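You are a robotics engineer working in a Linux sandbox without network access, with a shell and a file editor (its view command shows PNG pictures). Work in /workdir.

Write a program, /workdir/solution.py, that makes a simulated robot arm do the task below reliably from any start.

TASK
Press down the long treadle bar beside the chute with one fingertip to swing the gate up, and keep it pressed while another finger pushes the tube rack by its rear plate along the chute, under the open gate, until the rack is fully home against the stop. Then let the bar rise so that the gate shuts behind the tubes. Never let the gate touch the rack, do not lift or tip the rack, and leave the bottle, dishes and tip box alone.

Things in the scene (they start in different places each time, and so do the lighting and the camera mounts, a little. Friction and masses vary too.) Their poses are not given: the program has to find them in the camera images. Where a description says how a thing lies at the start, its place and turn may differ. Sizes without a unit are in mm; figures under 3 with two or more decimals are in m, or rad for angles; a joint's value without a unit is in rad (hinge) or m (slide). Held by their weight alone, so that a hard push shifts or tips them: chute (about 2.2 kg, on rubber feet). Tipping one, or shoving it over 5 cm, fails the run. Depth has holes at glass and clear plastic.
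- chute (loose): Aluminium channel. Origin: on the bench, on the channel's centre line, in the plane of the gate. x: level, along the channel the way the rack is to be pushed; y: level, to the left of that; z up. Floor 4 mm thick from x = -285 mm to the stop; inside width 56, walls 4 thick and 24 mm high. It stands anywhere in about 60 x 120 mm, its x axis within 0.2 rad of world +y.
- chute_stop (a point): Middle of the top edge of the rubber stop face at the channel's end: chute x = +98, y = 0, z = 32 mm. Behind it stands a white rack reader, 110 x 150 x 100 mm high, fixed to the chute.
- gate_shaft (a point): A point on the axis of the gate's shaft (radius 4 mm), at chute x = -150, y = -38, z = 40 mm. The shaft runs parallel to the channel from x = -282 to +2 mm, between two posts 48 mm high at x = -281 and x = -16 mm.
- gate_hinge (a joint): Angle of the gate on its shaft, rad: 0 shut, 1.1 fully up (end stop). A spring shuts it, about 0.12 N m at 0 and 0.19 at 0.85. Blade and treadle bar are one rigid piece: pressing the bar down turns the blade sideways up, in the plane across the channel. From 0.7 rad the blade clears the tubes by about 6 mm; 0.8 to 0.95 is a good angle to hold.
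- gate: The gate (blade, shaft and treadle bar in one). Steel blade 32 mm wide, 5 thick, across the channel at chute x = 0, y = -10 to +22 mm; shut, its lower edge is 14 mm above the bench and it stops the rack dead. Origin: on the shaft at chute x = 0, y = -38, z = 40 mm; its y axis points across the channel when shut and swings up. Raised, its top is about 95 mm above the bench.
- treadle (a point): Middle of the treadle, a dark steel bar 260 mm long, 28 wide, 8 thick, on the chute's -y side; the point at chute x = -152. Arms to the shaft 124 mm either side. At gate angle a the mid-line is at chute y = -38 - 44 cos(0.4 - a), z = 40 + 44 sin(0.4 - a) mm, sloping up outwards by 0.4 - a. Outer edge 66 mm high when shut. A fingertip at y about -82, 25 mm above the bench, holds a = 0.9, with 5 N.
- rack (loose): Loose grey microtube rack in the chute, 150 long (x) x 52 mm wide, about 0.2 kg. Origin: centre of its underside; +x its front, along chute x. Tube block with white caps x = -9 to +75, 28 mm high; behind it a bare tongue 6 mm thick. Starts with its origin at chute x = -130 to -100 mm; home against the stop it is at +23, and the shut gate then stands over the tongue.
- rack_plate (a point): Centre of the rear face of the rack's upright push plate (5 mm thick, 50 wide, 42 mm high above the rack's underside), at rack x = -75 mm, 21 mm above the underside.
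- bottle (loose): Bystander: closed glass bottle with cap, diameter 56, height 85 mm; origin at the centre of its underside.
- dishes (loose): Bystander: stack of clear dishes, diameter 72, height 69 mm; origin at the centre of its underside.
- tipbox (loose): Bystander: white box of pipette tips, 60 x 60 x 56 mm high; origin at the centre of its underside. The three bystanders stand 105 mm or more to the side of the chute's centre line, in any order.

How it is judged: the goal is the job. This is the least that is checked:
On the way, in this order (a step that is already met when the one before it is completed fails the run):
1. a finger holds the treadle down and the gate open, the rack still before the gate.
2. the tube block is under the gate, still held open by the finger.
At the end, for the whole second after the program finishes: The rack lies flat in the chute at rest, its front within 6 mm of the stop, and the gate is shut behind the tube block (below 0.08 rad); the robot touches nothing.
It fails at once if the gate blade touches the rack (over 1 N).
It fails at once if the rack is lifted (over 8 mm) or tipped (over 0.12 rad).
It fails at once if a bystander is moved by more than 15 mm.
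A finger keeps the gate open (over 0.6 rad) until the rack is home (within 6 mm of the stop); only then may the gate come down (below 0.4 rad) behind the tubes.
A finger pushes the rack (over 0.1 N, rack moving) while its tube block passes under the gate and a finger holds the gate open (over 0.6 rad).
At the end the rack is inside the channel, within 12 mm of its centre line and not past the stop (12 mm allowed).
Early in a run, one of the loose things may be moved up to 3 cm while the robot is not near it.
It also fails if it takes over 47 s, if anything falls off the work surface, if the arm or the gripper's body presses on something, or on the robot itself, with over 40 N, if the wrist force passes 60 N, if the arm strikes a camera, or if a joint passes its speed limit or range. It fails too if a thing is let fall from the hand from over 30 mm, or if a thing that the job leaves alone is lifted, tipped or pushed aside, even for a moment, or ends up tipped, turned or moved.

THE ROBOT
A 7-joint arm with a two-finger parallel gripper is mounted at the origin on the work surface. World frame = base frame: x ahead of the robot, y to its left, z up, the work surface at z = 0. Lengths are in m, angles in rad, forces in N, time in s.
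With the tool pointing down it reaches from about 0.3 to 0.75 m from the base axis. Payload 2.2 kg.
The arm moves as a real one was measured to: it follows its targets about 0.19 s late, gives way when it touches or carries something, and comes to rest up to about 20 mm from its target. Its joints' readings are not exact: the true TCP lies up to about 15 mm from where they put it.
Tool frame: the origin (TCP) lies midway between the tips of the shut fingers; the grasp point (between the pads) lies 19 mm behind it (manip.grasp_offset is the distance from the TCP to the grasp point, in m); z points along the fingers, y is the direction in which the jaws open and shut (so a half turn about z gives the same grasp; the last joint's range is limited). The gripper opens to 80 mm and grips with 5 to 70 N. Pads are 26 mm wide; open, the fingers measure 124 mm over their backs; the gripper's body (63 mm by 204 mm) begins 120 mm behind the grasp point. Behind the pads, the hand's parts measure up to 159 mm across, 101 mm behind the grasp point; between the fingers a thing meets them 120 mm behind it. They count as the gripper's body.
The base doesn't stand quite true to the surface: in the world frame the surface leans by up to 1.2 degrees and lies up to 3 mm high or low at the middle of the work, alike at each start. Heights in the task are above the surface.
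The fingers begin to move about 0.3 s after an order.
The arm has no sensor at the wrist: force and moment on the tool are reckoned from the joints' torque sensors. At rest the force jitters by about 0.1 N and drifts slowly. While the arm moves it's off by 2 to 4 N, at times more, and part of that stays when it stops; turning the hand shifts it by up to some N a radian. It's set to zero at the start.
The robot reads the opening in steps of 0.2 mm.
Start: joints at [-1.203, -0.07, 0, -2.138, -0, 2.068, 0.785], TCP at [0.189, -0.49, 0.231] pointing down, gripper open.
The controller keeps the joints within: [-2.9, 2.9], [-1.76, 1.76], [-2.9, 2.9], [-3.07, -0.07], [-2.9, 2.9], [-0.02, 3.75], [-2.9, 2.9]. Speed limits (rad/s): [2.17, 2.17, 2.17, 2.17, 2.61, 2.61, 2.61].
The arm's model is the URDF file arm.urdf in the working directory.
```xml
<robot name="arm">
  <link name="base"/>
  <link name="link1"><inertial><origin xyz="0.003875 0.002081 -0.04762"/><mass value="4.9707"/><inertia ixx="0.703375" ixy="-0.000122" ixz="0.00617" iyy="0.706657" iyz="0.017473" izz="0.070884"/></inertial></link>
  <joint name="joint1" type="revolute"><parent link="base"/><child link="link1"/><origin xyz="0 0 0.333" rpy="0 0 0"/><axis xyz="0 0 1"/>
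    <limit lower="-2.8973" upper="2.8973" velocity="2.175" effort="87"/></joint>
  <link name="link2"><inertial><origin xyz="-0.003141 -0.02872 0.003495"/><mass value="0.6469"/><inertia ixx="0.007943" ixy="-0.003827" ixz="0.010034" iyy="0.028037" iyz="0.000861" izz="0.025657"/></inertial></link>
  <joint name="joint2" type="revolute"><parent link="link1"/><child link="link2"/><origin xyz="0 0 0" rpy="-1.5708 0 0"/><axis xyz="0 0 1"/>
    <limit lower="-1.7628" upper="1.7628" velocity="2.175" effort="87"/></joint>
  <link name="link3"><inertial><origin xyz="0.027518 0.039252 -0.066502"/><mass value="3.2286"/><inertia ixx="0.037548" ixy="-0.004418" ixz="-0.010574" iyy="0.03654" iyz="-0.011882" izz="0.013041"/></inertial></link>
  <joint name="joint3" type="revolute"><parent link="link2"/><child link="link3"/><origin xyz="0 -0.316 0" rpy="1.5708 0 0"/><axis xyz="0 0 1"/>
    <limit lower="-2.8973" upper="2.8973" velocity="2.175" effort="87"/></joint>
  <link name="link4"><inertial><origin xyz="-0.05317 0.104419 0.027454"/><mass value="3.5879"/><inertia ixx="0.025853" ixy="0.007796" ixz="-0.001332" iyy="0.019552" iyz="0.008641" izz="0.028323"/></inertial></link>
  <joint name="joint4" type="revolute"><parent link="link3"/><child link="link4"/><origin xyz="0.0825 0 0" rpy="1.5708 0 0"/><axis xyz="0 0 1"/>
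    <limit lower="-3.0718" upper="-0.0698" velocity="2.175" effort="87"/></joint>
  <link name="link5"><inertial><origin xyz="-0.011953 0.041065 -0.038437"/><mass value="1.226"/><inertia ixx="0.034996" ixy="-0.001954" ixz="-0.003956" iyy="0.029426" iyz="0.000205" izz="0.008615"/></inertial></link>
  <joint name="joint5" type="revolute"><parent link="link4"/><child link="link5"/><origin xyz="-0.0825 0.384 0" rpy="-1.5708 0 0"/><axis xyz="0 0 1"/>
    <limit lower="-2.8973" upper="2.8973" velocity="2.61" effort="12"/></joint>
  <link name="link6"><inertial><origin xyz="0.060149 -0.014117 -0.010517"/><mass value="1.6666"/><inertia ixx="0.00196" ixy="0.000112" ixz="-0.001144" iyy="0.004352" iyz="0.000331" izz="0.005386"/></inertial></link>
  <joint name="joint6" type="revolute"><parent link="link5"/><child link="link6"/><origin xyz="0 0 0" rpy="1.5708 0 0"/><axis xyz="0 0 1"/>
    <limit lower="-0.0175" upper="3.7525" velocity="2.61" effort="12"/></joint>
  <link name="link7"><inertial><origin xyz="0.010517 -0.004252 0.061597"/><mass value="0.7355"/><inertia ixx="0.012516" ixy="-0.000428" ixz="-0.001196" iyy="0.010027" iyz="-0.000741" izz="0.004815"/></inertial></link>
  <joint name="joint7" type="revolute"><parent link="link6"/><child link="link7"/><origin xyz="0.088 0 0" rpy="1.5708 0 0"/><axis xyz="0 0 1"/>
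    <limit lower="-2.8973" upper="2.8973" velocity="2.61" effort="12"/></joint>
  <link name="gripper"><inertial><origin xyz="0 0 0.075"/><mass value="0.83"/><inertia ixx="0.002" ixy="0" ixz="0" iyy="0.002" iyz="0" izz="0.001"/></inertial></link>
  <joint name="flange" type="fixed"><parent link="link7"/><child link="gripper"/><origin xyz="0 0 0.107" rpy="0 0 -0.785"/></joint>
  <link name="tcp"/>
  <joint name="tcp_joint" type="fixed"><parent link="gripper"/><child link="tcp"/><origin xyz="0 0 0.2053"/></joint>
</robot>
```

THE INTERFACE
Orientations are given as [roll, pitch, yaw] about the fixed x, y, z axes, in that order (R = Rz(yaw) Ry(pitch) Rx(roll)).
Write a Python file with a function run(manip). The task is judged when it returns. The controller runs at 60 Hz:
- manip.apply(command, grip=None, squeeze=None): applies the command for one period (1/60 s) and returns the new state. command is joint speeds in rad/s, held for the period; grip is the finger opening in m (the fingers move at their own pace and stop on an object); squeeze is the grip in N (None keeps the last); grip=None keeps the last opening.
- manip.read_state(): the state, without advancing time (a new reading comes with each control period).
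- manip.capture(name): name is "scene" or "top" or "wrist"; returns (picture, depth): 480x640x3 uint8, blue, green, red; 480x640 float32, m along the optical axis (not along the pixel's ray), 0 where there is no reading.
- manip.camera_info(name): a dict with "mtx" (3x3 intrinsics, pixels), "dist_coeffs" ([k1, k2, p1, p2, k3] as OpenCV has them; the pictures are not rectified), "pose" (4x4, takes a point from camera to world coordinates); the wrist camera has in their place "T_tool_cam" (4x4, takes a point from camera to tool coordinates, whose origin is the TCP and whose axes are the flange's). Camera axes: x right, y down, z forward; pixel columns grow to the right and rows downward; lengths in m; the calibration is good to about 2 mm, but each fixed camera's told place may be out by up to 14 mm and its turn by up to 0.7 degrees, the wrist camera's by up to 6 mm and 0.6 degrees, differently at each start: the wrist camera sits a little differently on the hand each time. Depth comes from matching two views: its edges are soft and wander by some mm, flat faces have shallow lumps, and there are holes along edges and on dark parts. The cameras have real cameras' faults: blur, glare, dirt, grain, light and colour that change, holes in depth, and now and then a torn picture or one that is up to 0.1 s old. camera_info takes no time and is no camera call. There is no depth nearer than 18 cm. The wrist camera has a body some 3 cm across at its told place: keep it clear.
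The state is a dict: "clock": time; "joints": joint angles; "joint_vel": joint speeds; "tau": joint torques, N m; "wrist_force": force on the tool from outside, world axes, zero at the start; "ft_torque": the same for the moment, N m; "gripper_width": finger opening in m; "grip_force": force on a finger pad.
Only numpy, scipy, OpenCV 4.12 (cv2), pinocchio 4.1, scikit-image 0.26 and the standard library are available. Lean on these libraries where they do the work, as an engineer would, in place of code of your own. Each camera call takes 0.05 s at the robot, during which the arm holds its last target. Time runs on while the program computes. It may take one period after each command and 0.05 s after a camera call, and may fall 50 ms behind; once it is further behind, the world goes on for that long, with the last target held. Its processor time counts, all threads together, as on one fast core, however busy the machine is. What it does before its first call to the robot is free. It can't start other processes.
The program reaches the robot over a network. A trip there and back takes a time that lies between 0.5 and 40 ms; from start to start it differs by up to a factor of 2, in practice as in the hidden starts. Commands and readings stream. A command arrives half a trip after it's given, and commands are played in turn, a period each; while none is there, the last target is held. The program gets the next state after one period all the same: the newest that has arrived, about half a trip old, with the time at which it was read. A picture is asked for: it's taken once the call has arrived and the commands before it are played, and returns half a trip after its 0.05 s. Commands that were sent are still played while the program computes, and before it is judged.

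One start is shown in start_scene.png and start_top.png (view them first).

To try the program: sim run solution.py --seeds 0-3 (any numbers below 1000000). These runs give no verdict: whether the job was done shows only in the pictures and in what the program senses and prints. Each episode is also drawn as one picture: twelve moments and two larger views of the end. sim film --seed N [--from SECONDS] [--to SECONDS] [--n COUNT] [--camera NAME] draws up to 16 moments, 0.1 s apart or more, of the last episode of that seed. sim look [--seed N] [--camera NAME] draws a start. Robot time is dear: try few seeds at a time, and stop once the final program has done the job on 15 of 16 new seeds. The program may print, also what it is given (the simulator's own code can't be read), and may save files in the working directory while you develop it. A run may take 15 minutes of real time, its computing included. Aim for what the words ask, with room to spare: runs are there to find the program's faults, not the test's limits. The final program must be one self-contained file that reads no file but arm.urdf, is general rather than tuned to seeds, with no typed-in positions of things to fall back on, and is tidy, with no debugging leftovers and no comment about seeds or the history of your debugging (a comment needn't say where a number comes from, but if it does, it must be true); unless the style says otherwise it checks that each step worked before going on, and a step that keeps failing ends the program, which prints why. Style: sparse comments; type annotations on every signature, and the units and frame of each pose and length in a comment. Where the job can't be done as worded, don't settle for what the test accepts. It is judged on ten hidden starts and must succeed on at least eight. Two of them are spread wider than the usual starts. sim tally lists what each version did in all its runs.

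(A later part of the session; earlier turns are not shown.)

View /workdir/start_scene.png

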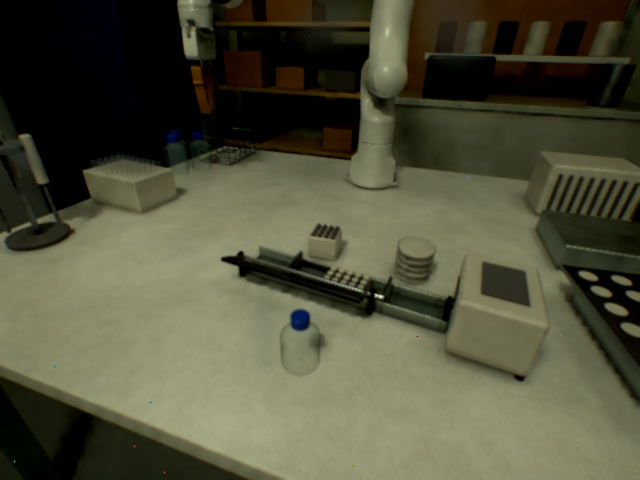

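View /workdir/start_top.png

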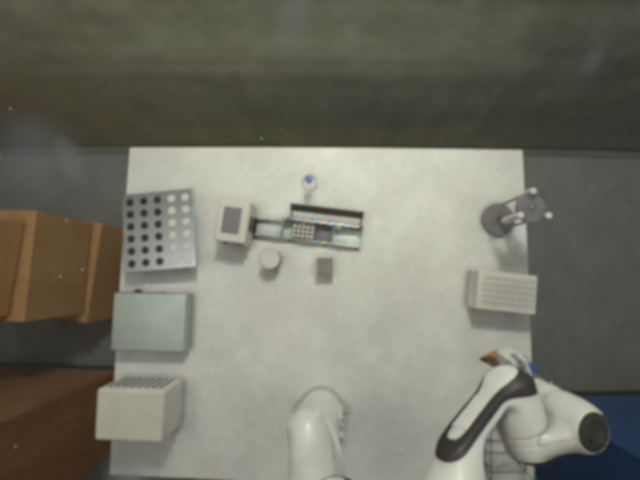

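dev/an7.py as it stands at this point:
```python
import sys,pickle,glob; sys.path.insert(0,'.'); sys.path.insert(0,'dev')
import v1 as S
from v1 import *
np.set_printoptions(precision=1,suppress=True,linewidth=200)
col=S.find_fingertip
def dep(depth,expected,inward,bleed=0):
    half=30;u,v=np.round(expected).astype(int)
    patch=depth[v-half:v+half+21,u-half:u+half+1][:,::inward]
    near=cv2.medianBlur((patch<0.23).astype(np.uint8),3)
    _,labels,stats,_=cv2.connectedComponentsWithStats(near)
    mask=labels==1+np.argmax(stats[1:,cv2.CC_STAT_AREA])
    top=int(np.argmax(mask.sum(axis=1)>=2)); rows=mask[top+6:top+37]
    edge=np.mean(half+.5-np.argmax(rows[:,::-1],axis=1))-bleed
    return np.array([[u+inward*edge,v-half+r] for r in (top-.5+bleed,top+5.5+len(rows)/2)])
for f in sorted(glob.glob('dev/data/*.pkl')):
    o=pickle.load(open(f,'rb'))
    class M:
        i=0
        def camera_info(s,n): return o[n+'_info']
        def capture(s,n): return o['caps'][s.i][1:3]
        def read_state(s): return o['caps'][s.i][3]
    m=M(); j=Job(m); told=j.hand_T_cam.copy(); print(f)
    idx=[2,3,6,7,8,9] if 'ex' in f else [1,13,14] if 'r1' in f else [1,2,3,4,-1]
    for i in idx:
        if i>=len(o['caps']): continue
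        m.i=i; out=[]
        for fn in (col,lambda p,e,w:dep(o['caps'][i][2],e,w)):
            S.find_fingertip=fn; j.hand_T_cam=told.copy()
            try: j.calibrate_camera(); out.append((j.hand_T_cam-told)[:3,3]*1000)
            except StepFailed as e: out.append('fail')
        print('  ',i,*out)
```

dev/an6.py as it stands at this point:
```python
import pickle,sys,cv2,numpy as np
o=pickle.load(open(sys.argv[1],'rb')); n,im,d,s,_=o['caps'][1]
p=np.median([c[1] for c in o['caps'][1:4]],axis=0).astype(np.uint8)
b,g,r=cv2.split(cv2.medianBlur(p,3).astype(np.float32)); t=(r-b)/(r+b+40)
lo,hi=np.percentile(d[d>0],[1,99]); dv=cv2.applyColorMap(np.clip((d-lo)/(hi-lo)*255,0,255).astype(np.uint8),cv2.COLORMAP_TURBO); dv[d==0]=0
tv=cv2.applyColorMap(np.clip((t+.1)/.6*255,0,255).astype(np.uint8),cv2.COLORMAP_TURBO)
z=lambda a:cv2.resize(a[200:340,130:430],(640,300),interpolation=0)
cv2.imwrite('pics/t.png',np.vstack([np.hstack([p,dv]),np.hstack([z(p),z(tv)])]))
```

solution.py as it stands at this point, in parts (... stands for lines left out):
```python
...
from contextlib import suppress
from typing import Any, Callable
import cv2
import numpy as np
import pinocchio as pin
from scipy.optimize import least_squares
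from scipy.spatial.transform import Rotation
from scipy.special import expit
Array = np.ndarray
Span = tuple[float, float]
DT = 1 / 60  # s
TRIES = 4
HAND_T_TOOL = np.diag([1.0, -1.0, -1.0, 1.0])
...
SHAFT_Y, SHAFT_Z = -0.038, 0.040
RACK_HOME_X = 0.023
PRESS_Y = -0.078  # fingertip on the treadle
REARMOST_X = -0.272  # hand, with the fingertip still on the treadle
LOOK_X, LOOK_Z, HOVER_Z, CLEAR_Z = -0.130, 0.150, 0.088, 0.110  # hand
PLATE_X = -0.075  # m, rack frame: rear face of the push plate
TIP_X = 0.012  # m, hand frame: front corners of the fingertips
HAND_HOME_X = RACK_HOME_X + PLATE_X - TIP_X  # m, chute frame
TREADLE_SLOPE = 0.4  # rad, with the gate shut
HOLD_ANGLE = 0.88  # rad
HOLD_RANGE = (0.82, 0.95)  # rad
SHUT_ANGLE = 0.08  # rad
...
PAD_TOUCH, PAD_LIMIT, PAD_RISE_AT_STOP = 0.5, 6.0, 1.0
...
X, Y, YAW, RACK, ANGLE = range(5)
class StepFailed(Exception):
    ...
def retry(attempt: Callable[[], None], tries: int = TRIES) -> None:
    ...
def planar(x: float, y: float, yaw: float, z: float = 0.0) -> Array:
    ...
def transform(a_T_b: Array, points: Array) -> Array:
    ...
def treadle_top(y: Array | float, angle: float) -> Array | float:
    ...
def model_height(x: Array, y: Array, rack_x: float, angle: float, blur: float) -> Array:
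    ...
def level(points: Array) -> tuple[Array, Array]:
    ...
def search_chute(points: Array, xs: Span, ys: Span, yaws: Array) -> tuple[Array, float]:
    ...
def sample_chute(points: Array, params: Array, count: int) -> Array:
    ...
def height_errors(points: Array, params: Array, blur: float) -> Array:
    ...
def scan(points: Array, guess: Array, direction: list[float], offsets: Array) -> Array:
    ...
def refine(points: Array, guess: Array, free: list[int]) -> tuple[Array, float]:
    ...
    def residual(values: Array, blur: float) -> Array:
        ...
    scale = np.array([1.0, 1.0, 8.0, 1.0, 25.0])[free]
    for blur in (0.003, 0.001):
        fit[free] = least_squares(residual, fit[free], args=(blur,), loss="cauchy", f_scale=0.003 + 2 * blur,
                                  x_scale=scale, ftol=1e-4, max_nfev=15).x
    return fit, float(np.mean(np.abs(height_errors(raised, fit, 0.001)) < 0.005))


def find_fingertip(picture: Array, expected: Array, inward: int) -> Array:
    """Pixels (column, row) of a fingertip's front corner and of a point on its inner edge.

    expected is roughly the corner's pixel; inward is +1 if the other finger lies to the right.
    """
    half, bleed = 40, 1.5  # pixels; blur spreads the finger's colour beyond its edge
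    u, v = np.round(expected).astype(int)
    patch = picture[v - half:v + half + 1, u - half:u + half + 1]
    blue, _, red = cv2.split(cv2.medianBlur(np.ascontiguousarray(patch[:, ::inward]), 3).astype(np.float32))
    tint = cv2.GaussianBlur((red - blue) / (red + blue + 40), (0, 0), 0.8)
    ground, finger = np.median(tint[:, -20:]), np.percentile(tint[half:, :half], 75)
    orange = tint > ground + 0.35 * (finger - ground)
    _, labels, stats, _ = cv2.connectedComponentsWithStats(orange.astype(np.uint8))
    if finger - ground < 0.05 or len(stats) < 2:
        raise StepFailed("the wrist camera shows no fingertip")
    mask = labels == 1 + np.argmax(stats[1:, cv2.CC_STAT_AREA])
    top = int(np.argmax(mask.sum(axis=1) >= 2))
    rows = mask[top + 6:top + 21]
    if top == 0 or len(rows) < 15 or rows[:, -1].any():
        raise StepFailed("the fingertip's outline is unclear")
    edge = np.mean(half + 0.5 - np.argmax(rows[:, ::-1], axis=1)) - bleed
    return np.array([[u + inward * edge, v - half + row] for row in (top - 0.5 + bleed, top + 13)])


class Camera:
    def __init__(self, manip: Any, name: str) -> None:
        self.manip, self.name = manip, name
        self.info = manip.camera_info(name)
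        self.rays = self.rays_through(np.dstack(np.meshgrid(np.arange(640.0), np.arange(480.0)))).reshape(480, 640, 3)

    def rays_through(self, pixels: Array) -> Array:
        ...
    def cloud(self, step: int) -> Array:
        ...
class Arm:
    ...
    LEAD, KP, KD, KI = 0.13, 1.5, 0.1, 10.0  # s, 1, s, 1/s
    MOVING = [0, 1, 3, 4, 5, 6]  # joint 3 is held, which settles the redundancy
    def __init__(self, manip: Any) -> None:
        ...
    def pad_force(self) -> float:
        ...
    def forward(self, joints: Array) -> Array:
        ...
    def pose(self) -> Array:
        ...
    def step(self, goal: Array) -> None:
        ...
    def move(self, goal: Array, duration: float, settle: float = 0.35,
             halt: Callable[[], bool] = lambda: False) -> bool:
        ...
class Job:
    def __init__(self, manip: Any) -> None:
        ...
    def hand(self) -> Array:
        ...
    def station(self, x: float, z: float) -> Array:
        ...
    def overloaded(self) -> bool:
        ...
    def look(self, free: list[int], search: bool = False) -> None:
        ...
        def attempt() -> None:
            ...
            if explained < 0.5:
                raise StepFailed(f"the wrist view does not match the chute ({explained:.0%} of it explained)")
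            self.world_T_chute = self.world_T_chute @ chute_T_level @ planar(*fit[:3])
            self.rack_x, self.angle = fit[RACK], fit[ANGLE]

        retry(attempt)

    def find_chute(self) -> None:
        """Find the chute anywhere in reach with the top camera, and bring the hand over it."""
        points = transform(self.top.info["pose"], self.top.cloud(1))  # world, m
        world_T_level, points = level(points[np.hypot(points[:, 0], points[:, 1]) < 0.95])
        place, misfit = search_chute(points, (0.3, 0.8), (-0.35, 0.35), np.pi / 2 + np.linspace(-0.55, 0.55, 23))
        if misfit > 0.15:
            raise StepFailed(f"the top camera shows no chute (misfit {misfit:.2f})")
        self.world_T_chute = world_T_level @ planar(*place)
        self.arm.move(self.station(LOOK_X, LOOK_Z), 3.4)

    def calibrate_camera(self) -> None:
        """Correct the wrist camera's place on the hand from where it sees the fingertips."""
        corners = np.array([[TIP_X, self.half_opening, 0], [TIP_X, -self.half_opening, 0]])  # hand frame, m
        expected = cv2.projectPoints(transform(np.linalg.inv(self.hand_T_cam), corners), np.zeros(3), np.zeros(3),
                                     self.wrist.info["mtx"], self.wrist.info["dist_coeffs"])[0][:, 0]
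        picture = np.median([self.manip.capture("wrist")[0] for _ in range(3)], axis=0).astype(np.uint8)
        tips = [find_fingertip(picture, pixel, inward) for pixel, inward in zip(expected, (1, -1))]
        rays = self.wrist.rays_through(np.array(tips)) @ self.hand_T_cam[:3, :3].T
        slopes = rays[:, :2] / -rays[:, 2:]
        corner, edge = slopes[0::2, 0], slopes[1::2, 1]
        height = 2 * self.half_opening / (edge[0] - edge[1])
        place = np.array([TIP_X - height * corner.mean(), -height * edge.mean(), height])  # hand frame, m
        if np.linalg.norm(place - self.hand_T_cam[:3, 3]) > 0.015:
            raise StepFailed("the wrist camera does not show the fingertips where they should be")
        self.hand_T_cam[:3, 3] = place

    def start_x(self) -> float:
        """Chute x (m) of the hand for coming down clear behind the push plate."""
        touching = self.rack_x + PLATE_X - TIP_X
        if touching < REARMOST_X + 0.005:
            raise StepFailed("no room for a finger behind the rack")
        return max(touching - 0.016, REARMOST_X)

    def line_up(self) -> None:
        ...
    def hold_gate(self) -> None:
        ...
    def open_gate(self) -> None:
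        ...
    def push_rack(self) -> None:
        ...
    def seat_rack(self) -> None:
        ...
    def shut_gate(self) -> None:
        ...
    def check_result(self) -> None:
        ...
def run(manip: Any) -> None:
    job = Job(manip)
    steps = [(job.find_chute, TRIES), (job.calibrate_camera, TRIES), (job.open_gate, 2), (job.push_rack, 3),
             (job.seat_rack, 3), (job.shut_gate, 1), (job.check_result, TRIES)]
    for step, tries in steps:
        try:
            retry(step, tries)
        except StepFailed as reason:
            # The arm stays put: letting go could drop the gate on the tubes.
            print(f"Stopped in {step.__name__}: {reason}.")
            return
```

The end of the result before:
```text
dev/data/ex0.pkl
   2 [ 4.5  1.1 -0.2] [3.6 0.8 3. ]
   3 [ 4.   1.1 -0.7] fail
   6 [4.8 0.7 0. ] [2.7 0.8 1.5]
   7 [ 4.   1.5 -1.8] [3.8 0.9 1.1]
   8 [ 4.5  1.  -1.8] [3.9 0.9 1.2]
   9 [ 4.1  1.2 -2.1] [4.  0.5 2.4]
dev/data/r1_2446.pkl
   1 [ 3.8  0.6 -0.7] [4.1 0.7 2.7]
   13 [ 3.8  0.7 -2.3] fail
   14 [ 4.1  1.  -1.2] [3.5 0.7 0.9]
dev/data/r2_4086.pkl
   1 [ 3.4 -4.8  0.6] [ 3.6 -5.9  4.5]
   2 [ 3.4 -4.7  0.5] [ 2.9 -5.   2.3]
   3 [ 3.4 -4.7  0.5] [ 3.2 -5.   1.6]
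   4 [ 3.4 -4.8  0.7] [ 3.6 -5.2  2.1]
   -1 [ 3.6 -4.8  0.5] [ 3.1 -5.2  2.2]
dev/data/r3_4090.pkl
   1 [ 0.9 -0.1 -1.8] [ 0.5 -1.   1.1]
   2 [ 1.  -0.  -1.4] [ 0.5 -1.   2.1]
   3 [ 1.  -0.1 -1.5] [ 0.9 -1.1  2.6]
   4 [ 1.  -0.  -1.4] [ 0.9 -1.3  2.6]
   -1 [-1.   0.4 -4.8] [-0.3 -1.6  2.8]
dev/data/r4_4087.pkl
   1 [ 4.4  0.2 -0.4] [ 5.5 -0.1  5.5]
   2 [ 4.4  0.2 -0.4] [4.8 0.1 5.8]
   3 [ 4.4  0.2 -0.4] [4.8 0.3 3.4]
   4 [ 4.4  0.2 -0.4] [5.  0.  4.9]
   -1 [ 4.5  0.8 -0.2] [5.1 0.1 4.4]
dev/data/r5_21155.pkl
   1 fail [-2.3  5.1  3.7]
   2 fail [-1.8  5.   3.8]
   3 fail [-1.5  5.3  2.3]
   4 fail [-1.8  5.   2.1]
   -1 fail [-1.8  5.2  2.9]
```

```bash
cd /workdir; python3 - <<'EOF'
s=open('solution.py').read()
def rep(a,b):
    global s
    assert s.count(a)==1,a
    s=s.replace(a,b)
a=s.index("def find_fingertip"); b=s.index("class Camera")
s=s[:a]+'''def find_fingertip(near: Array, expected: Array, inward: int) -> Array:
    """Pixels (column, row) of a fingertip's front corner and of a point on its inner edge.

    near is the mask of what is close to the wrist camera, expected is roughly the corner's
    pixel, and inward is +1 if the other finger lies to the right, else -1.
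    """
    half, bleed = 30, 1.5  # pixels; the depth outline lies a little outside the finger
    u, v = np.round(expected).astype(int)
    patch = near[v - half:v + 2 * half, u - half:u + half + 1][:, ::inward]
    _, labels, stats, _ = cv2.connectedComponentsWithStats(cv2.medianBlur(patch.astype(np.uint8), 3))
    if len(stats) < 2:
        raise StepFailed("the wrist camera shows no fingertip")
    finger = labels == 1 + np.argmax(stats[1:, cv2.CC_STAT_AREA])
    top = int(np.argmax(finger.sum(axis=1) >= 2))
    edge = half + 0.5 - np.argmax(finger[top + 6:top + 37, ::-1], axis=1)
    if top == 0 or len(edge) < 31 or np.ptp(edge) > 10 or edge.max() > half:
        raise StepFailed("a fingertip's outline is unclear")
    column = u + inward * (edge.mean() - bleed)
    return np.array([[column, v - half + row] for row in (top - 0.5 + bleed, top + 21)])


'''+s[b:]
a=s.index("    def calibrate_camera"); b=s.index("    def start_x")
s=s[:a]+s[b:]
rep("    def find_chute(self)",'''    def camera_place(self) -> Array:
        """The wrist camera's position (hand frame, m), from where it sees the fingertips."""
        corners = np.array([[TIP_X, self.half_opening, 0], [TIP_X, -self.half_opening, 0]])  # hand frame, m
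        expected = cv2.projectPoints(transform(np.linalg.inv(self.hand_T_cam), corners), np.zeros(3), np.zeros(3),
                                     self.wrist.info["mtx"], self.wrist.info["dist_coeffs"])[0][:, 0]
        # Most of a finger is too close to have depth and reads 0.
        near = np.mean([self.manip.capture("wrist")[1] < 0.23 for _ in range(5)], axis=0) > 0.5
        tips = [find_fingertip(near, pixel, inward) for pixel, inward in zip(expected, (1, -1))]
        rays = self.wrist.rays_through(np.array(tips)) @ self.hand_T_cam[:3, :3].T
        slopes = rays[:, :2] / -rays[:, 2:]
        corner, edge = slopes[0::2, 0], slopes[1::2, 1]
        height = 2 * self.half_opening / (edge[0] - edge[1])
        place = np.array([TIP_X - height * corner.mean(), -height * edge.mean(), height])
        if np.linalg.norm(place - self.hand_T_cam[:3, 3]) > 0.015:
            raise StepFailed("the wrist camera does not show the fingertips where they should be")
        return place

    def calibrate_camera(self) -> None:
        """Correct the wrist camera's place on the hand, or else shift the hand for a clearer background."""
        try:
            self.hand_T_cam[:3, 3] = self.camera_place()
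        except StepFailed:
            self.arm.move(planar(0, 0, 0.15) @ self.arm.goal, 0.9)
            raise

    def find_chute(self)''')
rep("(job.find_chute, TRIES), (job.calibrate_camera, TRIES)","(job.calibrate_camera, TRIES), (job.find_chute, TRIES)")
open('solution.py','w').write(s)
EOF
cat > dev/an8.py <<'EOF'
import sys,pickle,glob; sys.path.insert(0,'.')
from solution import *
import solution as S
np.set_printoptions(precision=1,suppress=True,linewidth=200)
EX=[];_r=S.refine
def rr(*a):
    r=_r(*a);EX.append(r[1]);return r
S.refine=rr
rng=np.random.default_rng(0)
for f in sorted(glob.glob('dev/data/*.pkl')):
    o=pickle.load(open(f,'rb'))
    class M:
        i=0;dark=0
        def camera_info(s,n): return o[n+'_info']
        def capture(s,n):
            im,d=o['caps'][s.i][1:3]; g=cv2.GaussianBlur(im,(0,0),1.5).mean(2); return im,np.where(g<s.dark*np.median(g),0,d).astype(np.float32)
        def read_state(s): return o['caps'][s.i][3]
    m=M(); j=Job(m); told=j.hand_T_cam.copy(); out=[]
    for i in ([2,3,6,7,8,9] if 'ex' in f else [1,2,3,-1]):
        m.i=i
        try: out.append((j.camera_place()-told[:3,3])*1000)
        except StepFailed as e: out.append('fail')
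    print(f,*out)
    L=o.get('note',{}).get('looks')
    if not L: continue
    ts=np.array([c[3]['clock'] for c in o['caps']])
    for m.dark in (0.35,0.55):
      for k,(t,C,g,fit,hc) in enumerate(L):
        m.i=np.where(ts<=t+1e-6)[0][-1]; j.hand_T_cam=hc; j.world_T_chute=C; j.rack_x=g[3]; free=k<2 or k==len(L)-1; j.angle=0 if free else .88
        if free: j.world_T_chute=C@planar(*rng.uniform(-1,1,3)*[.04,.04,.1])
        try: j.look([X,Y,YAW,RACK] if free else [X,Y,YAW,RACK,ANGLE] if k==len(L)-2 else [Y,YAW,ANGLE],search=free)
        except StepFailed as e: print('   ',m.dark,k,e); continue
        print('   ',m.dark,k,j.hand()*1000-(np.linalg.inv(C)@j.arm.pose())[:3,3]*1000,round((j.rack_x-fit[3])*1000,1),round(j.angle-fit[4],3),round(EX[-1],2))
EOF
OMP_NUM_THREADS=1 python3 dev/an8.py
```

```text
dev/data/ex0.pkl [ 3.4  1.1 -0.5] fail [ 2.4  1.  -1.9] [ 3.5  1.2 -2.3] fail [ 3.7  0.8 -1. ]
dev/data/r1_2446.pkl [ 3.8  1.  -0.7] fail fail [ 3.2  1.  -2.5]
dev/data/r2_4086.pkl fail [ 2.6 -4.6 -1.1] [ 2.9 -4.6 -1.8] [ 2.9 -4.8 -1.2]
    0.35 0 [0.1 0.  0. ] 0.4 0.0 0.75
    0.35 1 [-0.7  0.4  0. ] -0.9 0.0 0.8
    0.35 2 [-0.3  0.2  0. ] 0.0 -0.089 0.69
    0.35 3 [-0.8  1.1  0. ] 0.0 -0.048 0.78
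    0.35 4 [-0.5  0.8 -0. ] 0.0 -0.059 0.68
    0.35 5 [-0.4  0.6 -0. ] 0.0 -0.034 0.68
    0.35 6 [-0.2  1.2  0. ] 0.0 -0.003 0.72
    0.35 7 [1.2 1.6 0. ] 0.2 -0.011 0.7
    0.35 8 [ 0.3  0.2 -0. ] 0.1 -0.011 0.74
    0.55 0 [0.2 0.6 0. ] 0.4 0.0 0.75
    0.55 1 [-0.6  0.7  0. ] 0.5 0.0 0.81
    0.55 2 [-0.2  1.3  0. ] 0.0 -0.179 0.77
    0.55 3 [-0.8  1.5  0. ] 0.0 -0.115 0.81
    0.55 4 [-0.6  0.9  0. ] 0.0 -0.142 0.73
    0.55 5 [-0.1  0.2 -0. ] 0.0 -0.075 0.69
    0.55 6 [0.2 2.  0. ] 0.0 -0.024 0.8
    0.55 7 [3.7 2.1 0. ] 3.6 -0.013 0.78
    0.55 8 [0.4 0.8 0. ] 1.3 -0.011 0.73
dev/data/r3_4090.pkl [ 0.2 -0.6 -2.3] [ 0.3 -0.7 -1.4] [ 0.7 -0.8 -0.9] [-0.5 -1.3 -0.6]
    0.35 0 [ 0.3 -0.   0. ] 1.0 0.0 0.74
    0.35 1 [-1.6  0.4 -0. ] -1.4 0.0 0.79
    0.35 2 [-0.6  1.4  0. ] 0.0 -0.06 0.77
    0.35 3 [-0.6  0.6  0. ] 0.0 -0.052 0.82
    0.35 4 [-0.4  0.7  0. ] 0.0 -0.027 0.74
    0.35 5 [-0.4  0.3  0. ] 0.0 -0.037 0.74
    0.35 6 [-0.3  1.1 -0. ] 0.0 -0.001 0.75
    0.35 7 [3.  0.6 0. ] 2.5 -0.017 0.7
    0.35 8 [0.5 0.4 0. ] 0.9 -0.02 0.78
    0.55 0 [0.5 0.7 0. ] 2.1 0.0 0.82
    0.55 1 [-1.1  1.1 -0. ] -0.5 0.0 0.83
    0.55 2 [-1.9 -0.8 -0. ] 0.0 -0.165 0.79
    0.55 3 [-2.2 -0.7  0. ] 0.0 -0.121 0.88
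    0.55 4 [-1.6 -1.2  0. ] 0.0 -0.005 0.75
    0.55 5 [-0.7 -0.2  0. ] 0.0 0.033 0.77
    0.55 6 [-0.4  0.4 -0. ] 0.0 0.02 0.77
    0.55 7 [ 3.4 -0.1  0. ] 3.0 0.019 0.73
    0.55 8 [0.8 0.6 0. ] 1.4 -0.02 0.78
dev/data/r4_4087.pkl [5.1 0.2 1.9] [4.5 0.4 2.3] [ 4.5  0.6 -0. ] [4.8 0.4 0.9]
    0.35 0 [ 0.6 -0.  -0. ] 0.6 0.0 0.73
    0.35 1 [-0.8  0.2  0. ] -0.9 0.0 0.79
    0.35 2 [-0.2  0.8  0. ] 0.0 -0.005 0.73
    0.35 3 [-0.3  0.9  0. ] 0.0 -0.037 0.75
    0.35 4 [ 0.  -0.5  0. ] 0.0 -0.029 0.67
    0.35 5 [-0.2 -0.3  0. ] 0.0 -0.021 0.7
    0.35 6 [-0.2  0.  -0. ] 0.0 -0.002 0.66
    0.35 7 [ 1.6 -0.2  0. ] 1.9 -0.001 0.61
    0.35 8 [0.1 0.2 0. ] 0.1 -0.009 0.77
    0.55 0 [ 0.5 -0.1 -0. ] 2.0 0.0 0.71
    0.55 1 [-0.9  0.2  0. ] 0.0 0.0 0.77
    0.55 2 [-0.4  1.2  0. ] 0.0 -0.164 0.73
    0.55 3 [-0.4  0.8  0. ] 0.0 -0.089 0.77
    0.55 4 [-0.4  0.8  0. ] 0.0 -0.046 0.72
    0.55 5 [-0.2  0.7 -0. ] 0.0 -0.026 0.7
    0.55 6 [0.  1.1 0. ] 0.0 -0.013 0.72
    0.55 7 [2.7 1.2 0. ] 3.6 -0.015 0.72
    0.55 8 [0.2 0.1 0. ] 1.4 -0.009 0.71
dev/data/r5_21155.pkl [-2.5  5.4  0.3] [-2.   5.2  0.3] [-1.6  5.5 -1.1] [-2.   5.4 -0.5]
```

```bash
cd /workdir; python3 - <<'EOF'
s=open('solution.py').read()
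a='''    if top == 0 or len(edge) < 31 or np.ptp(edge) > 10 or edge.max() > half:
        raise StepFailed("a fingertip's outline is unclear")
    column = u + inward * (edge.mean() - bleed)
'''
b='''    if top == 0 or len(edge) < 31 or np.ptp(np.percentile(edge, [25, 75])) > 6 or np.median(edge) > half:
        raise StepFailed("a fingertip's outline is unclear")
    column = u + inward * (np.median(edge) - bleed)
'''
assert a in s
open('solution.py','w').write(s.replace(a,b))
EOF
sed 's/    if not L: continue/    continue/' dev/an8.py > /tmp/a.py; python3 /tmp/a.py
cat > /tmp/b.py <<'EOF'
import pickle,glob,cv2,numpy as np
t=[]
for f,i in (('ex0',2),('ex0',8),('r1_',2),('r1_',3),('r2_',1)):
    o=pickle.load(open(glob.glob(f'dev/data/{f}*')[0],'rb')); d=o['caps'][i][2]
    a=cv2.applyColorMap(np.clip((d-.17)/.2*255,0,255).astype(np.uint8),cv2.COLORMAP_TURBO);a[d==0]=0; b=np.dstack([(d<.23).astype(np.uint8)*255]*3)
    t.append(np.hstack([a[225:330,150:400],b[225:330,150:400]]))
cv2.imwrite('pics/t.png',cv2.resize(np.vstack(t),None,fx=2,fy=2,interpolation=0))
EOF
python3 /tmp/b.py
```

View /workdir/pics/t.png

```text
dev/data/ex0.pkl [3.5 0.8 0. ] fail [ 2.6  1.1 -1.2] [ 3.5  1.  -2.4] [ 3.5  1.  -2.4] [ 3.6  0.6 -1.3]
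dev/data/r1_2446.pkl [ 3.6  1.1 -1.3] fail fail [ 3.3  1.  -2.4]
dev/data/r2_4086.pkl [ 2.6 -4.8 -1.2] [ 2.6 -4.3 -1.1] [ 3.1 -4.8 -1.3] [ 2.8 -4.8 -1.2]
dev/data/r3_4090.pkl [ 0.1 -0.6 -2.8] [ 0.2 -0.5 -1.6] [ 0.8 -0.8 -0.6] [-0.8 -1.  -1.6]
dev/data/r4_4087.pkl [5.2 0.1 2.2] [4.5 0.6 2.3] [ 4.5  0.8 -0.2] [4.8 0.5 1. ]
dev/data/r5_21155.pkl [-2.8  5.4 -0.8] [-2.   5.1  0.2] [-1.6  5.5 -1. ] [-2.1  5.4 -0.9]
```

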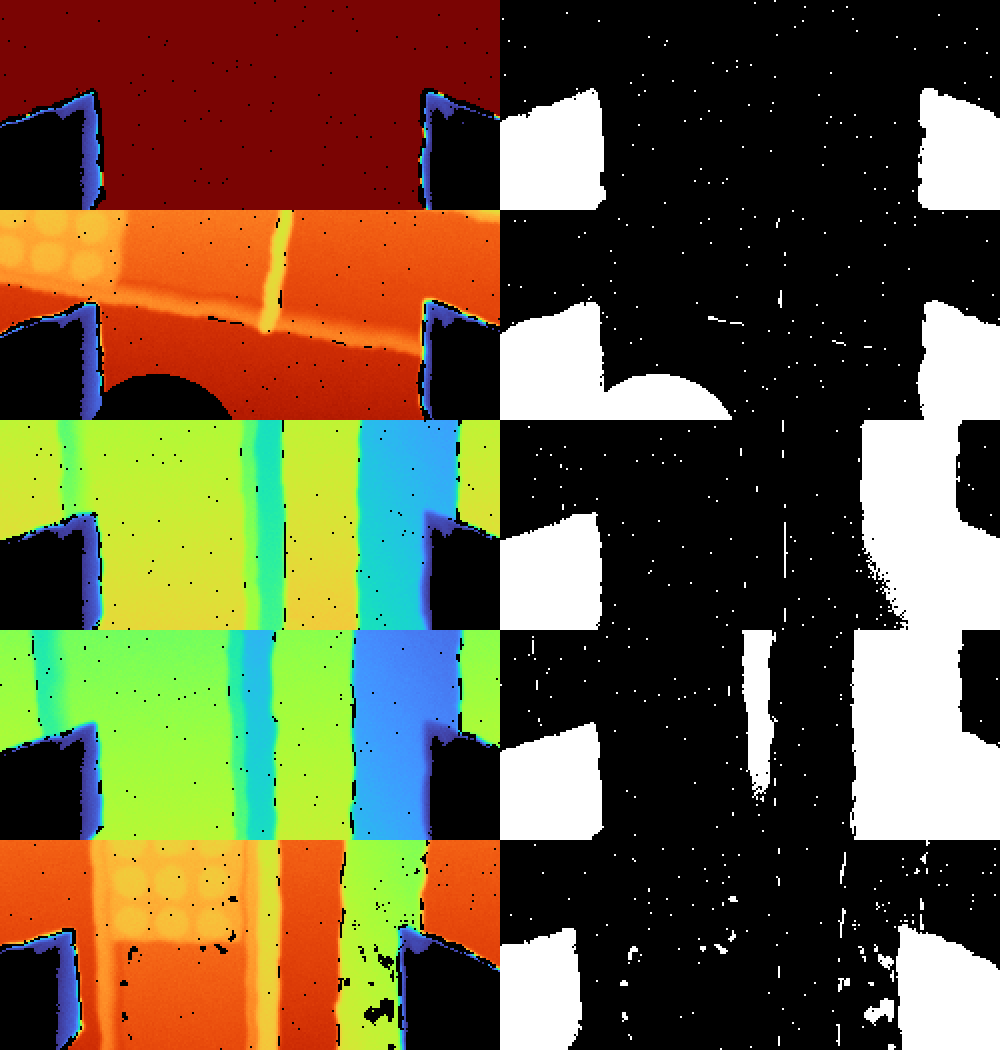

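```bash
cd /workdir; sim run solution.py --seeds 109; sim run solution.py --seeds 200-204
```

```text
seed 109: ran (25.4 s, 1.69 s of it while the program computed)
  peaks (forces smoothed over 0.04 s; joint_speed as a share of its limit): {'wrist_N': 5.76, 'joint_speed': 0.28}
  printed:
    Gate held at 0.88 rad, rack at chute x = -113 mm.
    Gate held at 0.91 rad, rack at chute x = -82 mm.
    Gate held at 0.89 rad, rack at chute x = -33 mm.
    Gate held at 0.91 rad, rack at chute x = 14 mm.
    Done: gate at 0.01 rad, rack 0.1 mm from the stop.
seed 109 drawn, picture: /workdir/pics/film_17_109.png
1 run
seed 200: ran (25.77 s, 1.69 s of it while the program computed)
  peaks (forces smoothed over 0.04 s; joint_speed as a share of its limit): {'wrist_N': 8.43, 'joint_speed': 0.3}
  printed:
    Gate held at 0.88 rad, rack at chute x = -114 mm.
    Gate held at 0.92 rad, rack at chute x = -83 mm.
    Gate held at 0.91 rad, rack at chute x = -35 mm.
    Gate held at 0.93 rad, rack at chute x = 14 mm.
    Done: gate at 0.01 rad, rack -0.2 mm from the stop.
seed 201: ran (25.6 s, 1.61 s of it while the program computed)
  peaks (forces smoothed over 0.04 s; joint_speed as a share of its limit): {'wrist_N': 6.22, 'joint_speed': 0.3}
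  printed:
    Gate held at 0.88 rad, rack at chute x = -110 mm.
    Gate held at 0.91 rad, rack at chute x = -80 mm.
    Gate held at 0.89 rad, rack at chute x = -33 mm.
    Gate held at 0.91 rad, rack at chute x = 14 mm.
    Done: gate at 0.00 rad, rack 0.8 mm from the stop.
seed 202: ran (25.67 s, 1.65 s of it while the program computed)
  peaks (forces smoothed over 0.04 s; joint_speed as a share of its limit): {'wrist_N': 6.58, 'joint_speed': 0.34}
  printed:
    Gate held at 0.88 rad, rack at chute x = -122 mm.
    Gate held at 0.91 rad, rack at chute x = -88 mm.
    Gate held at 0.91 rad, rack at chute x = -37 mm.
    Gate held at 0.91 rad, rack at chute x = 14 mm.
    Done: gate at 0.01 rad, rack -0.1 mm from the stop.
seed 203: ran (24.75 s, 1.59 s of it while the program computed)
  peaks (forces smoothed over 0.04 s; joint_speed as a share of its limit): {'wrist_N': 7.25, 'joint_speed': 0.27}
  printed:
    Gate held at 0.86 rad, rack at chute x = -121 mm.
    Gate held at 0.90 rad, rack at chute x = -87 mm.
    Gate held at 0.90 rad, rack at chute x = -37 mm.
    Gate held at 0.91 rad, rack at chute x = 14 mm.
    Done: gate at 0.01 rad, rack 0.4 mm from the stop.
seed 204: ran (25.76 s, 1.58 s of it while the program computed)
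  peaks (forces smoothed over 0.04 s; joint_speed as a share of its limit): {'wrist_N': 6.61, 'joint_speed': 0.29}
  printed:
    Gate held at 0.88 rad, rack at chute x = -131 mm.
    Gate held at 0.92 rad, rack at chute x = -94 mm.
    Gate held at 0.90 rad, rack at chute x = -40 mm.
    Gate held at 0.92 rad, rack at chute x = 14 mm.
    Done: gate at 0.02 rad, rack 0.4 mm from the stop.
seed 200 drawn, picture: /workdir/pics/film_22_200.png
seed 201 drawn, picture: /workdir/pics/film_22_201.png
seed 202 drawn, picture: /workdir/pics/film_22_202.png
seed 203 drawn, picture: /workdir/pics/film_22_203.png
seed 204 drawn, picture: /workdir/pics/film_22_204.png
5 run
```

```bash
cd /workdir; sim run solution.py --seeds 205-210 | grep -v drawn
```

```text
seed 205: ran (25.78 s, 1.71 s of it while the program computed)
  peaks (forces smoothed over 0.04 s; joint_speed as a share of its limit): {'wrist_N': 6.97, 'joint_speed': 0.33}
  printed:
    Gate held at 0.86 rad, rack at chute x = -118 mm.
    Gate held at 0.92 rad, rack at chute x = -85 mm.
    Gate held at 0.91 rad, rack at chute x = -36 mm.
    Gate held at 0.91 rad, rack at chute x = 14 mm.
    Done: gate at 0.01 rad, rack -0.1 mm from the stop.
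seed 206: ran (25.46 s, 1.63 s of it while the program computed)
  peaks (forces smoothed over 0.04 s; joint_speed as a share of its limit): {'wrist_N': 6.41, 'joint_speed': 0.28}
  printed:
    Gate held at 0.89 rad, rack at chute x = -105 mm.
    Gate held at 0.91 rad, rack at chute x = -77 mm.
    Gate held at 0.90 rad, rack at chute x = -32 mm.
    Gate held at 0.92 rad, rack at chute x = 13 mm.
    Done: gate at 0.01 rad, rack 0.4 mm from the stop.
seed 207: ran (24.49 s, 1.58 s of it while the program computed)
  peaks (forces smoothed over 0.04 s; joint_speed as a share of its limit): {'wrist_N': 7.29, 'joint_speed': 0.28}
  printed:
    Gate held at 0.84 rad, rack at chute x = -106 mm.
    Gate held at 0.90 rad, rack at chute x = -78 mm.
    Gate held at 0.90 rad, rack at chute x = -32 mm.
    Gate held at 0.89 rad, rack at chute x = 13 mm.
    Done: gate at 0.01 rad, rack 0.8 mm from the stop.
seed 208: ran (24.33 s, 1.51 s of it while the program computed)
  peaks (forces smoothed over 0.04 s; joint_speed as a share of its limit): {'wrist_N': 6.16, 'joint_speed': 0.31}
  printed:
    Gate held at 0.84 rad, rack at chute x = -102 mm.
    Gate held at 0.90 rad, rack at chute x = -75 mm.
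    Gate held at 0.89 rad, rack at chute x = -30 mm.
    Gate held at 0.90 rad, rack at chute x = 14 mm.
    Done: gate at 0.01 rad, rack 0.5 mm from the stop.
seed 209: ran (25.65 s, 1.72 s of it while the program computed)
  peaks (forces smoothed over 0.04 s; joint_speed as a share of its limit): {'wrist_N': 6.29, 'joint_speed': 0.31}
  printed:
    Gate held at 0.88 rad, rack at chute x = -126 mm.
    Gate held at 0.92 rad, rack at chute x = -90 mm.
    Gate held at 0.91 rad, rack at chute x = -38 mm.
    Gate held at 0.91 rad, rack at chute x = 13 mm.
    Done: gate at 0.01 rad, rack 0.2 mm from the stop.
seed 210: ran (24.47 s, 1.63 s of it while the program computed)
  peaks (forces smoothed over 0.04 s; joint_speed as a share of its limit): {'wrist_N': 7.04, 'joint_speed': 0.3}
  printed:
    Gate held at 0.83 rad, rack at chute x = -130 mm.
    Gate held at 0.90 rad, rack at chute x = -93 mm.
    Gate held at 0.91 rad, rack at chute x = -40 mm.
    Gate held at 0.90 rad, rack at chute x = 13 mm.
    Done: gate at 0.01 rad, rack 0.5 mm from the stop.
6 run
```

```bash
cd /workdir; sim run solution.py --seeds 211-215 | grep -v drawn; sim tally; cat > /tmp/m.py <<'EOF'
import cv2,glob,numpy as np
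W=[];S=[]
for s in range(200,216):
    im=cv2.imread(glob.glob(f'/workdir/pics/film_*_{s}.png')[0]); W.append(cv2.resize(im[675:,:600],(400,300),interpolation=cv2.INTER_AREA))
    a,b=im[90:200,90:290],im[540:650,990:1190]; S.append(cv2.resize(np.hstack([a,b]),None,fx=1.2,fy=1.2))
g=lambda L:np.vstack([np.hstack(L[i:i+4]) for i in range(0,16,4)])
cv2.imwrite('/workdir/pics/ends.png',g(W)); cv2.imwrite('/workdir/pics/before_after.png',g(S))
EOF
python3 /tmp/m.py
```

View /workdir/pics/ends.png

View /workdir/pics/before_after.png

```text
seed 211: ran (24.43 s, 1.56 s of it while the program computed)
  peaks (forces smoothed over 0.04 s; joint_speed as a share of its limit): {'wrist_N': 7.33, 'joint_speed': 0.28}
  printed:
    Gate held at 0.82 rad, rack at chute x = -122 mm.
    Gate held at 0.90 rad, rack at chute x = -88 mm.
    Gate held at 0.90 rad, rack at chute x = -37 mm.
    Gate held at 0.90 rad, rack at chute x = 14 mm.
    Done: gate at 0.01 rad, rack 0.2 mm from the stop.
seed 212: ran (25.6 s, 1.62 s of it while the program computed)
  peaks (forces smoothed over 0.04 s; joint_speed as a share of its limit): {'wrist_N': 6.35, 'joint_speed': 0.33}
  printed:
    Gate held at 0.89 rad, rack at chute x = -126 mm.
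    Gate held at 0.93 rad, rack at chute x = -90 mm.
    Gate held at 0.92 rad, rack at chute x = -39 mm.
    Gate held at 0.92 rad, rack at chute x = 13 mm.
    Done: gate at 0.01 rad, rack -0.3 mm from the stop.
seed 213: ran (24.57 s, 1.62 s of it while the program computed)
  peaks (forces smoothed over 0.04 s; joint_speed as a share of its limit): {'wrist_N': 5.89, 'joint_speed': 0.32}
  printed:
    Gate held at 0.84 rad, rack at chute x = -119 mm.
    Gate held at 0.90 rad, rack at chute x = -85 mm.
    Gate held at 0.92 rad, rack at chute x = -35 mm.
    Gate held at 0.90 rad, rack at chute x = 14 mm.
    Done: gate at 0.01 rad, rack 0.3 mm from the stop.
seed 214: ran (24.52 s, 1.51 s of it while the program computed)
  peaks (forces smoothed over 0.04 s; joint_speed as a share of its limit): {'wrist_N': 6.92, 'joint_speed': 0.31}
  printed:
    Gate held at 0.85 rad, rack at chute x = -116 mm.
    Gate held at 0.91 rad, rack at chute x = -84 mm.
    Gate held at 0.90 rad, rack at chute x = -35 mm.
    Gate held at 0.90 rad, rack at chute x = 14 mm.
    Done: gate at 0.01 rad, rack 0.2 mm from the stop.
seed 215: ran (24.5 s, 1.49 s of it while the program computed)
  peaks (forces smoothed over 0.04 s; joint_speed as a share of its limit): {'wrist_N': 6.28, 'joint_speed': 0.33}
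  printed:
    Gate held at 0.84 rad, rack at chute x = -115 mm.
    Gate held at 0.91 rad, rack at chute x = -83 mm.
    Gate held at 0.91 rad, rack at chute x = -35 mm.
    Gate held at 0.91 rad, rack at chute x = 13 mm.
    Done: gate at 0.00 rad, rack 0.2 mm from the stop.
5 run
version 1, dev/explore.py: 1 runs, on seeds 0; peak wrist force 1 N, highest fall 0 mm, largest shift of a thing to be left alone 0 mm
version 2, dev/try0.py: 1 runs, on seeds 0; peak wrist force 6 N, highest fall 0 mm, largest shift of a thing to be left alone 0 mm
version 3, dev/try1.py: 3 runs, on seeds 1-3; peak wrist force 8 N, highest fall 0 mm, largest shift of a thing to be left alone 0 mm
version 4, solution.py: 10 runs, on seeds 100-109; peak wrist force 8 N, highest fall 0 mm, largest shift of a thing to be left alone 0 mm
version 5, dev/try2.py: 1 runs, on seeds 109; peak wrist force 1 N, highest fall 0 mm, largest shift of a thing to be left alone 0 mm
version 6, solution.py as it stands: 17 runs, on seeds 109,200-215; peak wrist force 8 N, highest fall 0 mm, largest shift of a thing to be left alone 0 mm
```

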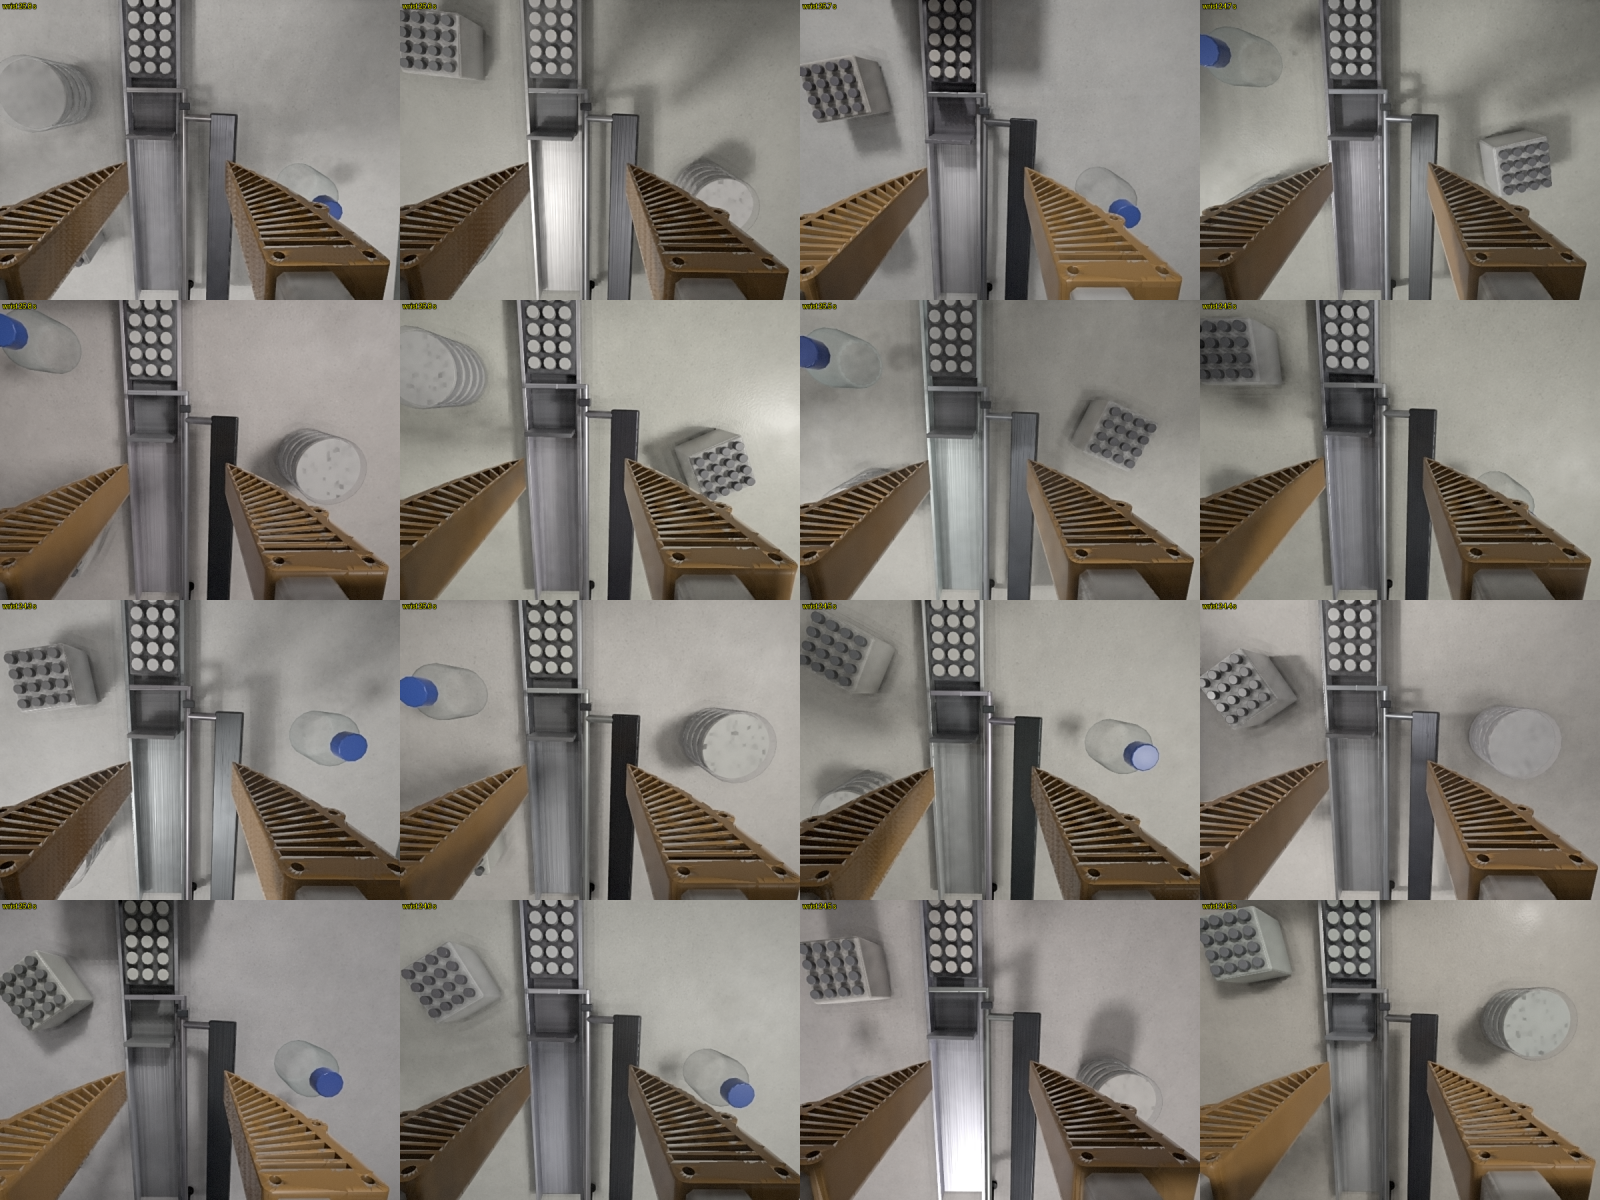

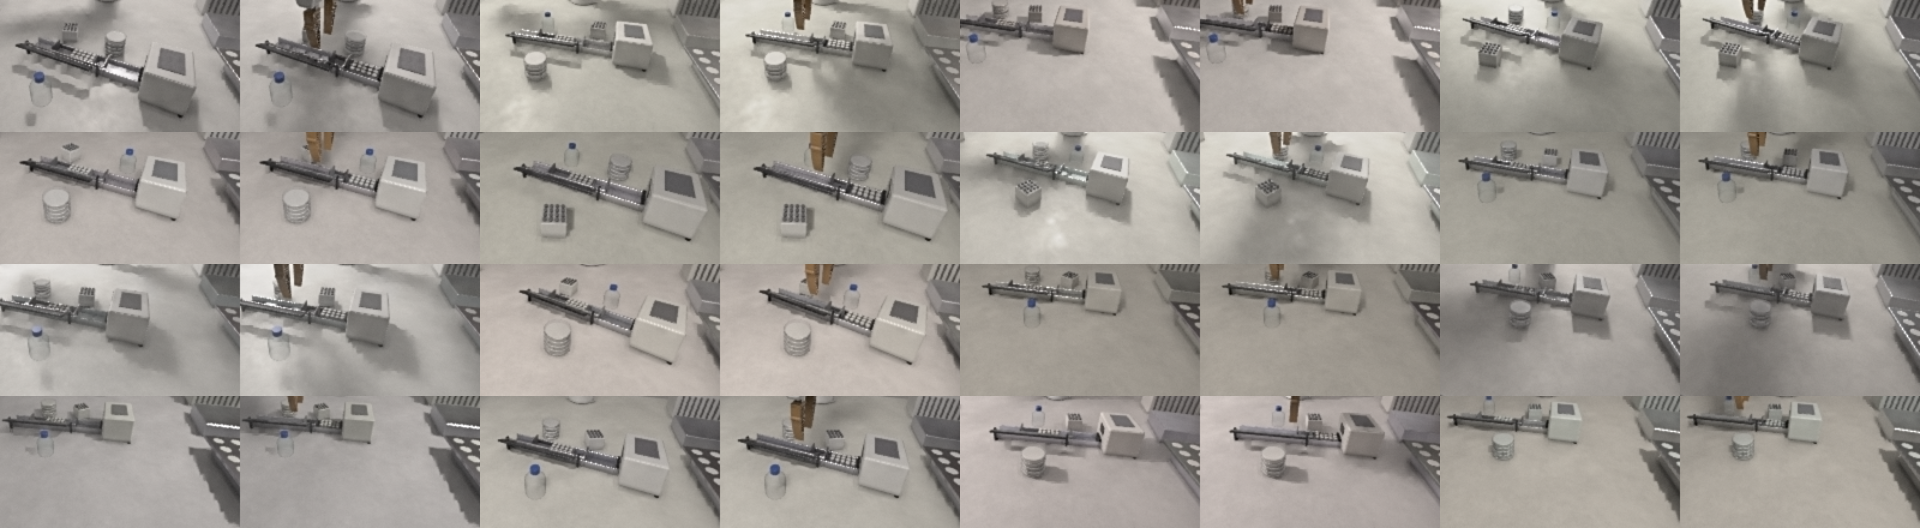

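```bash
cd /workdir; python3 - <<'EOF'
import ast
t=ast.parse(open('solution.py').read())
print('unannotated:',[f.name for f in ast.walk(t) if isinstance(f,ast.FunctionDef) and (f.returns is None or any(a.annotation is None and a.arg!='self' for a in f.args.args))])
EOF
grep -n -i -E "seed|debug|pickle|open\(|print\(" solution.py; awk 'length>120' solution.py; wc -l solution.py; sed -n 1,48p solution.py
```

```text
unannotated: []
407:                print(f"Gate held at {self.angle:.2f} rad, rack at chute x = {self.rack_x * 1000:.0f} mm.")
464:        print(f"Done: {result}.")
476:            print(f"Stopped in {step.__name__}: {reason}.")
477 solution.py
"""Hold the treadle down with one finger while the other pushes the rack home.

Units are m, rad, N and s. A pose a_T_b (4x4) takes points from frame b to frame a.
"World" is the base frame as the joint readings give it. The "hand" frame is the tool
frame turned half a turn about x, so that its z points up. It is kept parallel to the
chute frame: one finger is over the treadle, the other over the channel, and the wrist
camera looks ahead at the rack and gate.
"""
from contextlib import suppress
from typing import Any, Callable

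import cv2
import numpy as np
import pinocchio as pin
from scipy.optimize import least_squares
from scipy.spatial.transform import Rotation
from scipy.special import expit

Array = np.ndarray
Span = tuple[float, float]

DT = 1 / 60  # s
TRIES = 4
HAND_T_TOOL = np.diag([1.0, -1.0, -1.0, 1.0])

# Chute frame, m.
SHAFT_Y, SHAFT_Z = -0.038, 0.040
RACK_HOME_X = 0.023
PRESS_Y = -0.078  # fingertip on the treadle
REARMOST_X = -0.272  # hand, with the fingertip still on the treadle
LOOK_X, LOOK_Z, HOVER_Z, CLEAR_Z = -0.130, 0.150, 0.088, 0.110  # hand

PLATE_X = -0.075  # m, rack frame: rear face of the push plate
TIP_X = 0.012  # m, hand frame: front corners of the fingertips
HAND_HOME_X = RACK_HOME_X + PLATE_X - TIP_X  # m, chute frame

TREADLE_SLOPE = 0.4  # rad, with the gate shut
HOLD_ANGLE = 0.88  # rad
HOLD_RANGE = (0.82, 0.95)  # rad
SHUT_ANGLE = 0.08  # rad

# Pad force readings, N.
PAD_TOUCH, PAD_LIMIT, PAD_RISE_AT_STOP = 0.5, 6.0, 1.0

# Parameters of the model fit: the chute's planar pose, the rack's chute x, the gate's angle.
X, Y, YAW, RACK, ANGLE = range(5)
```

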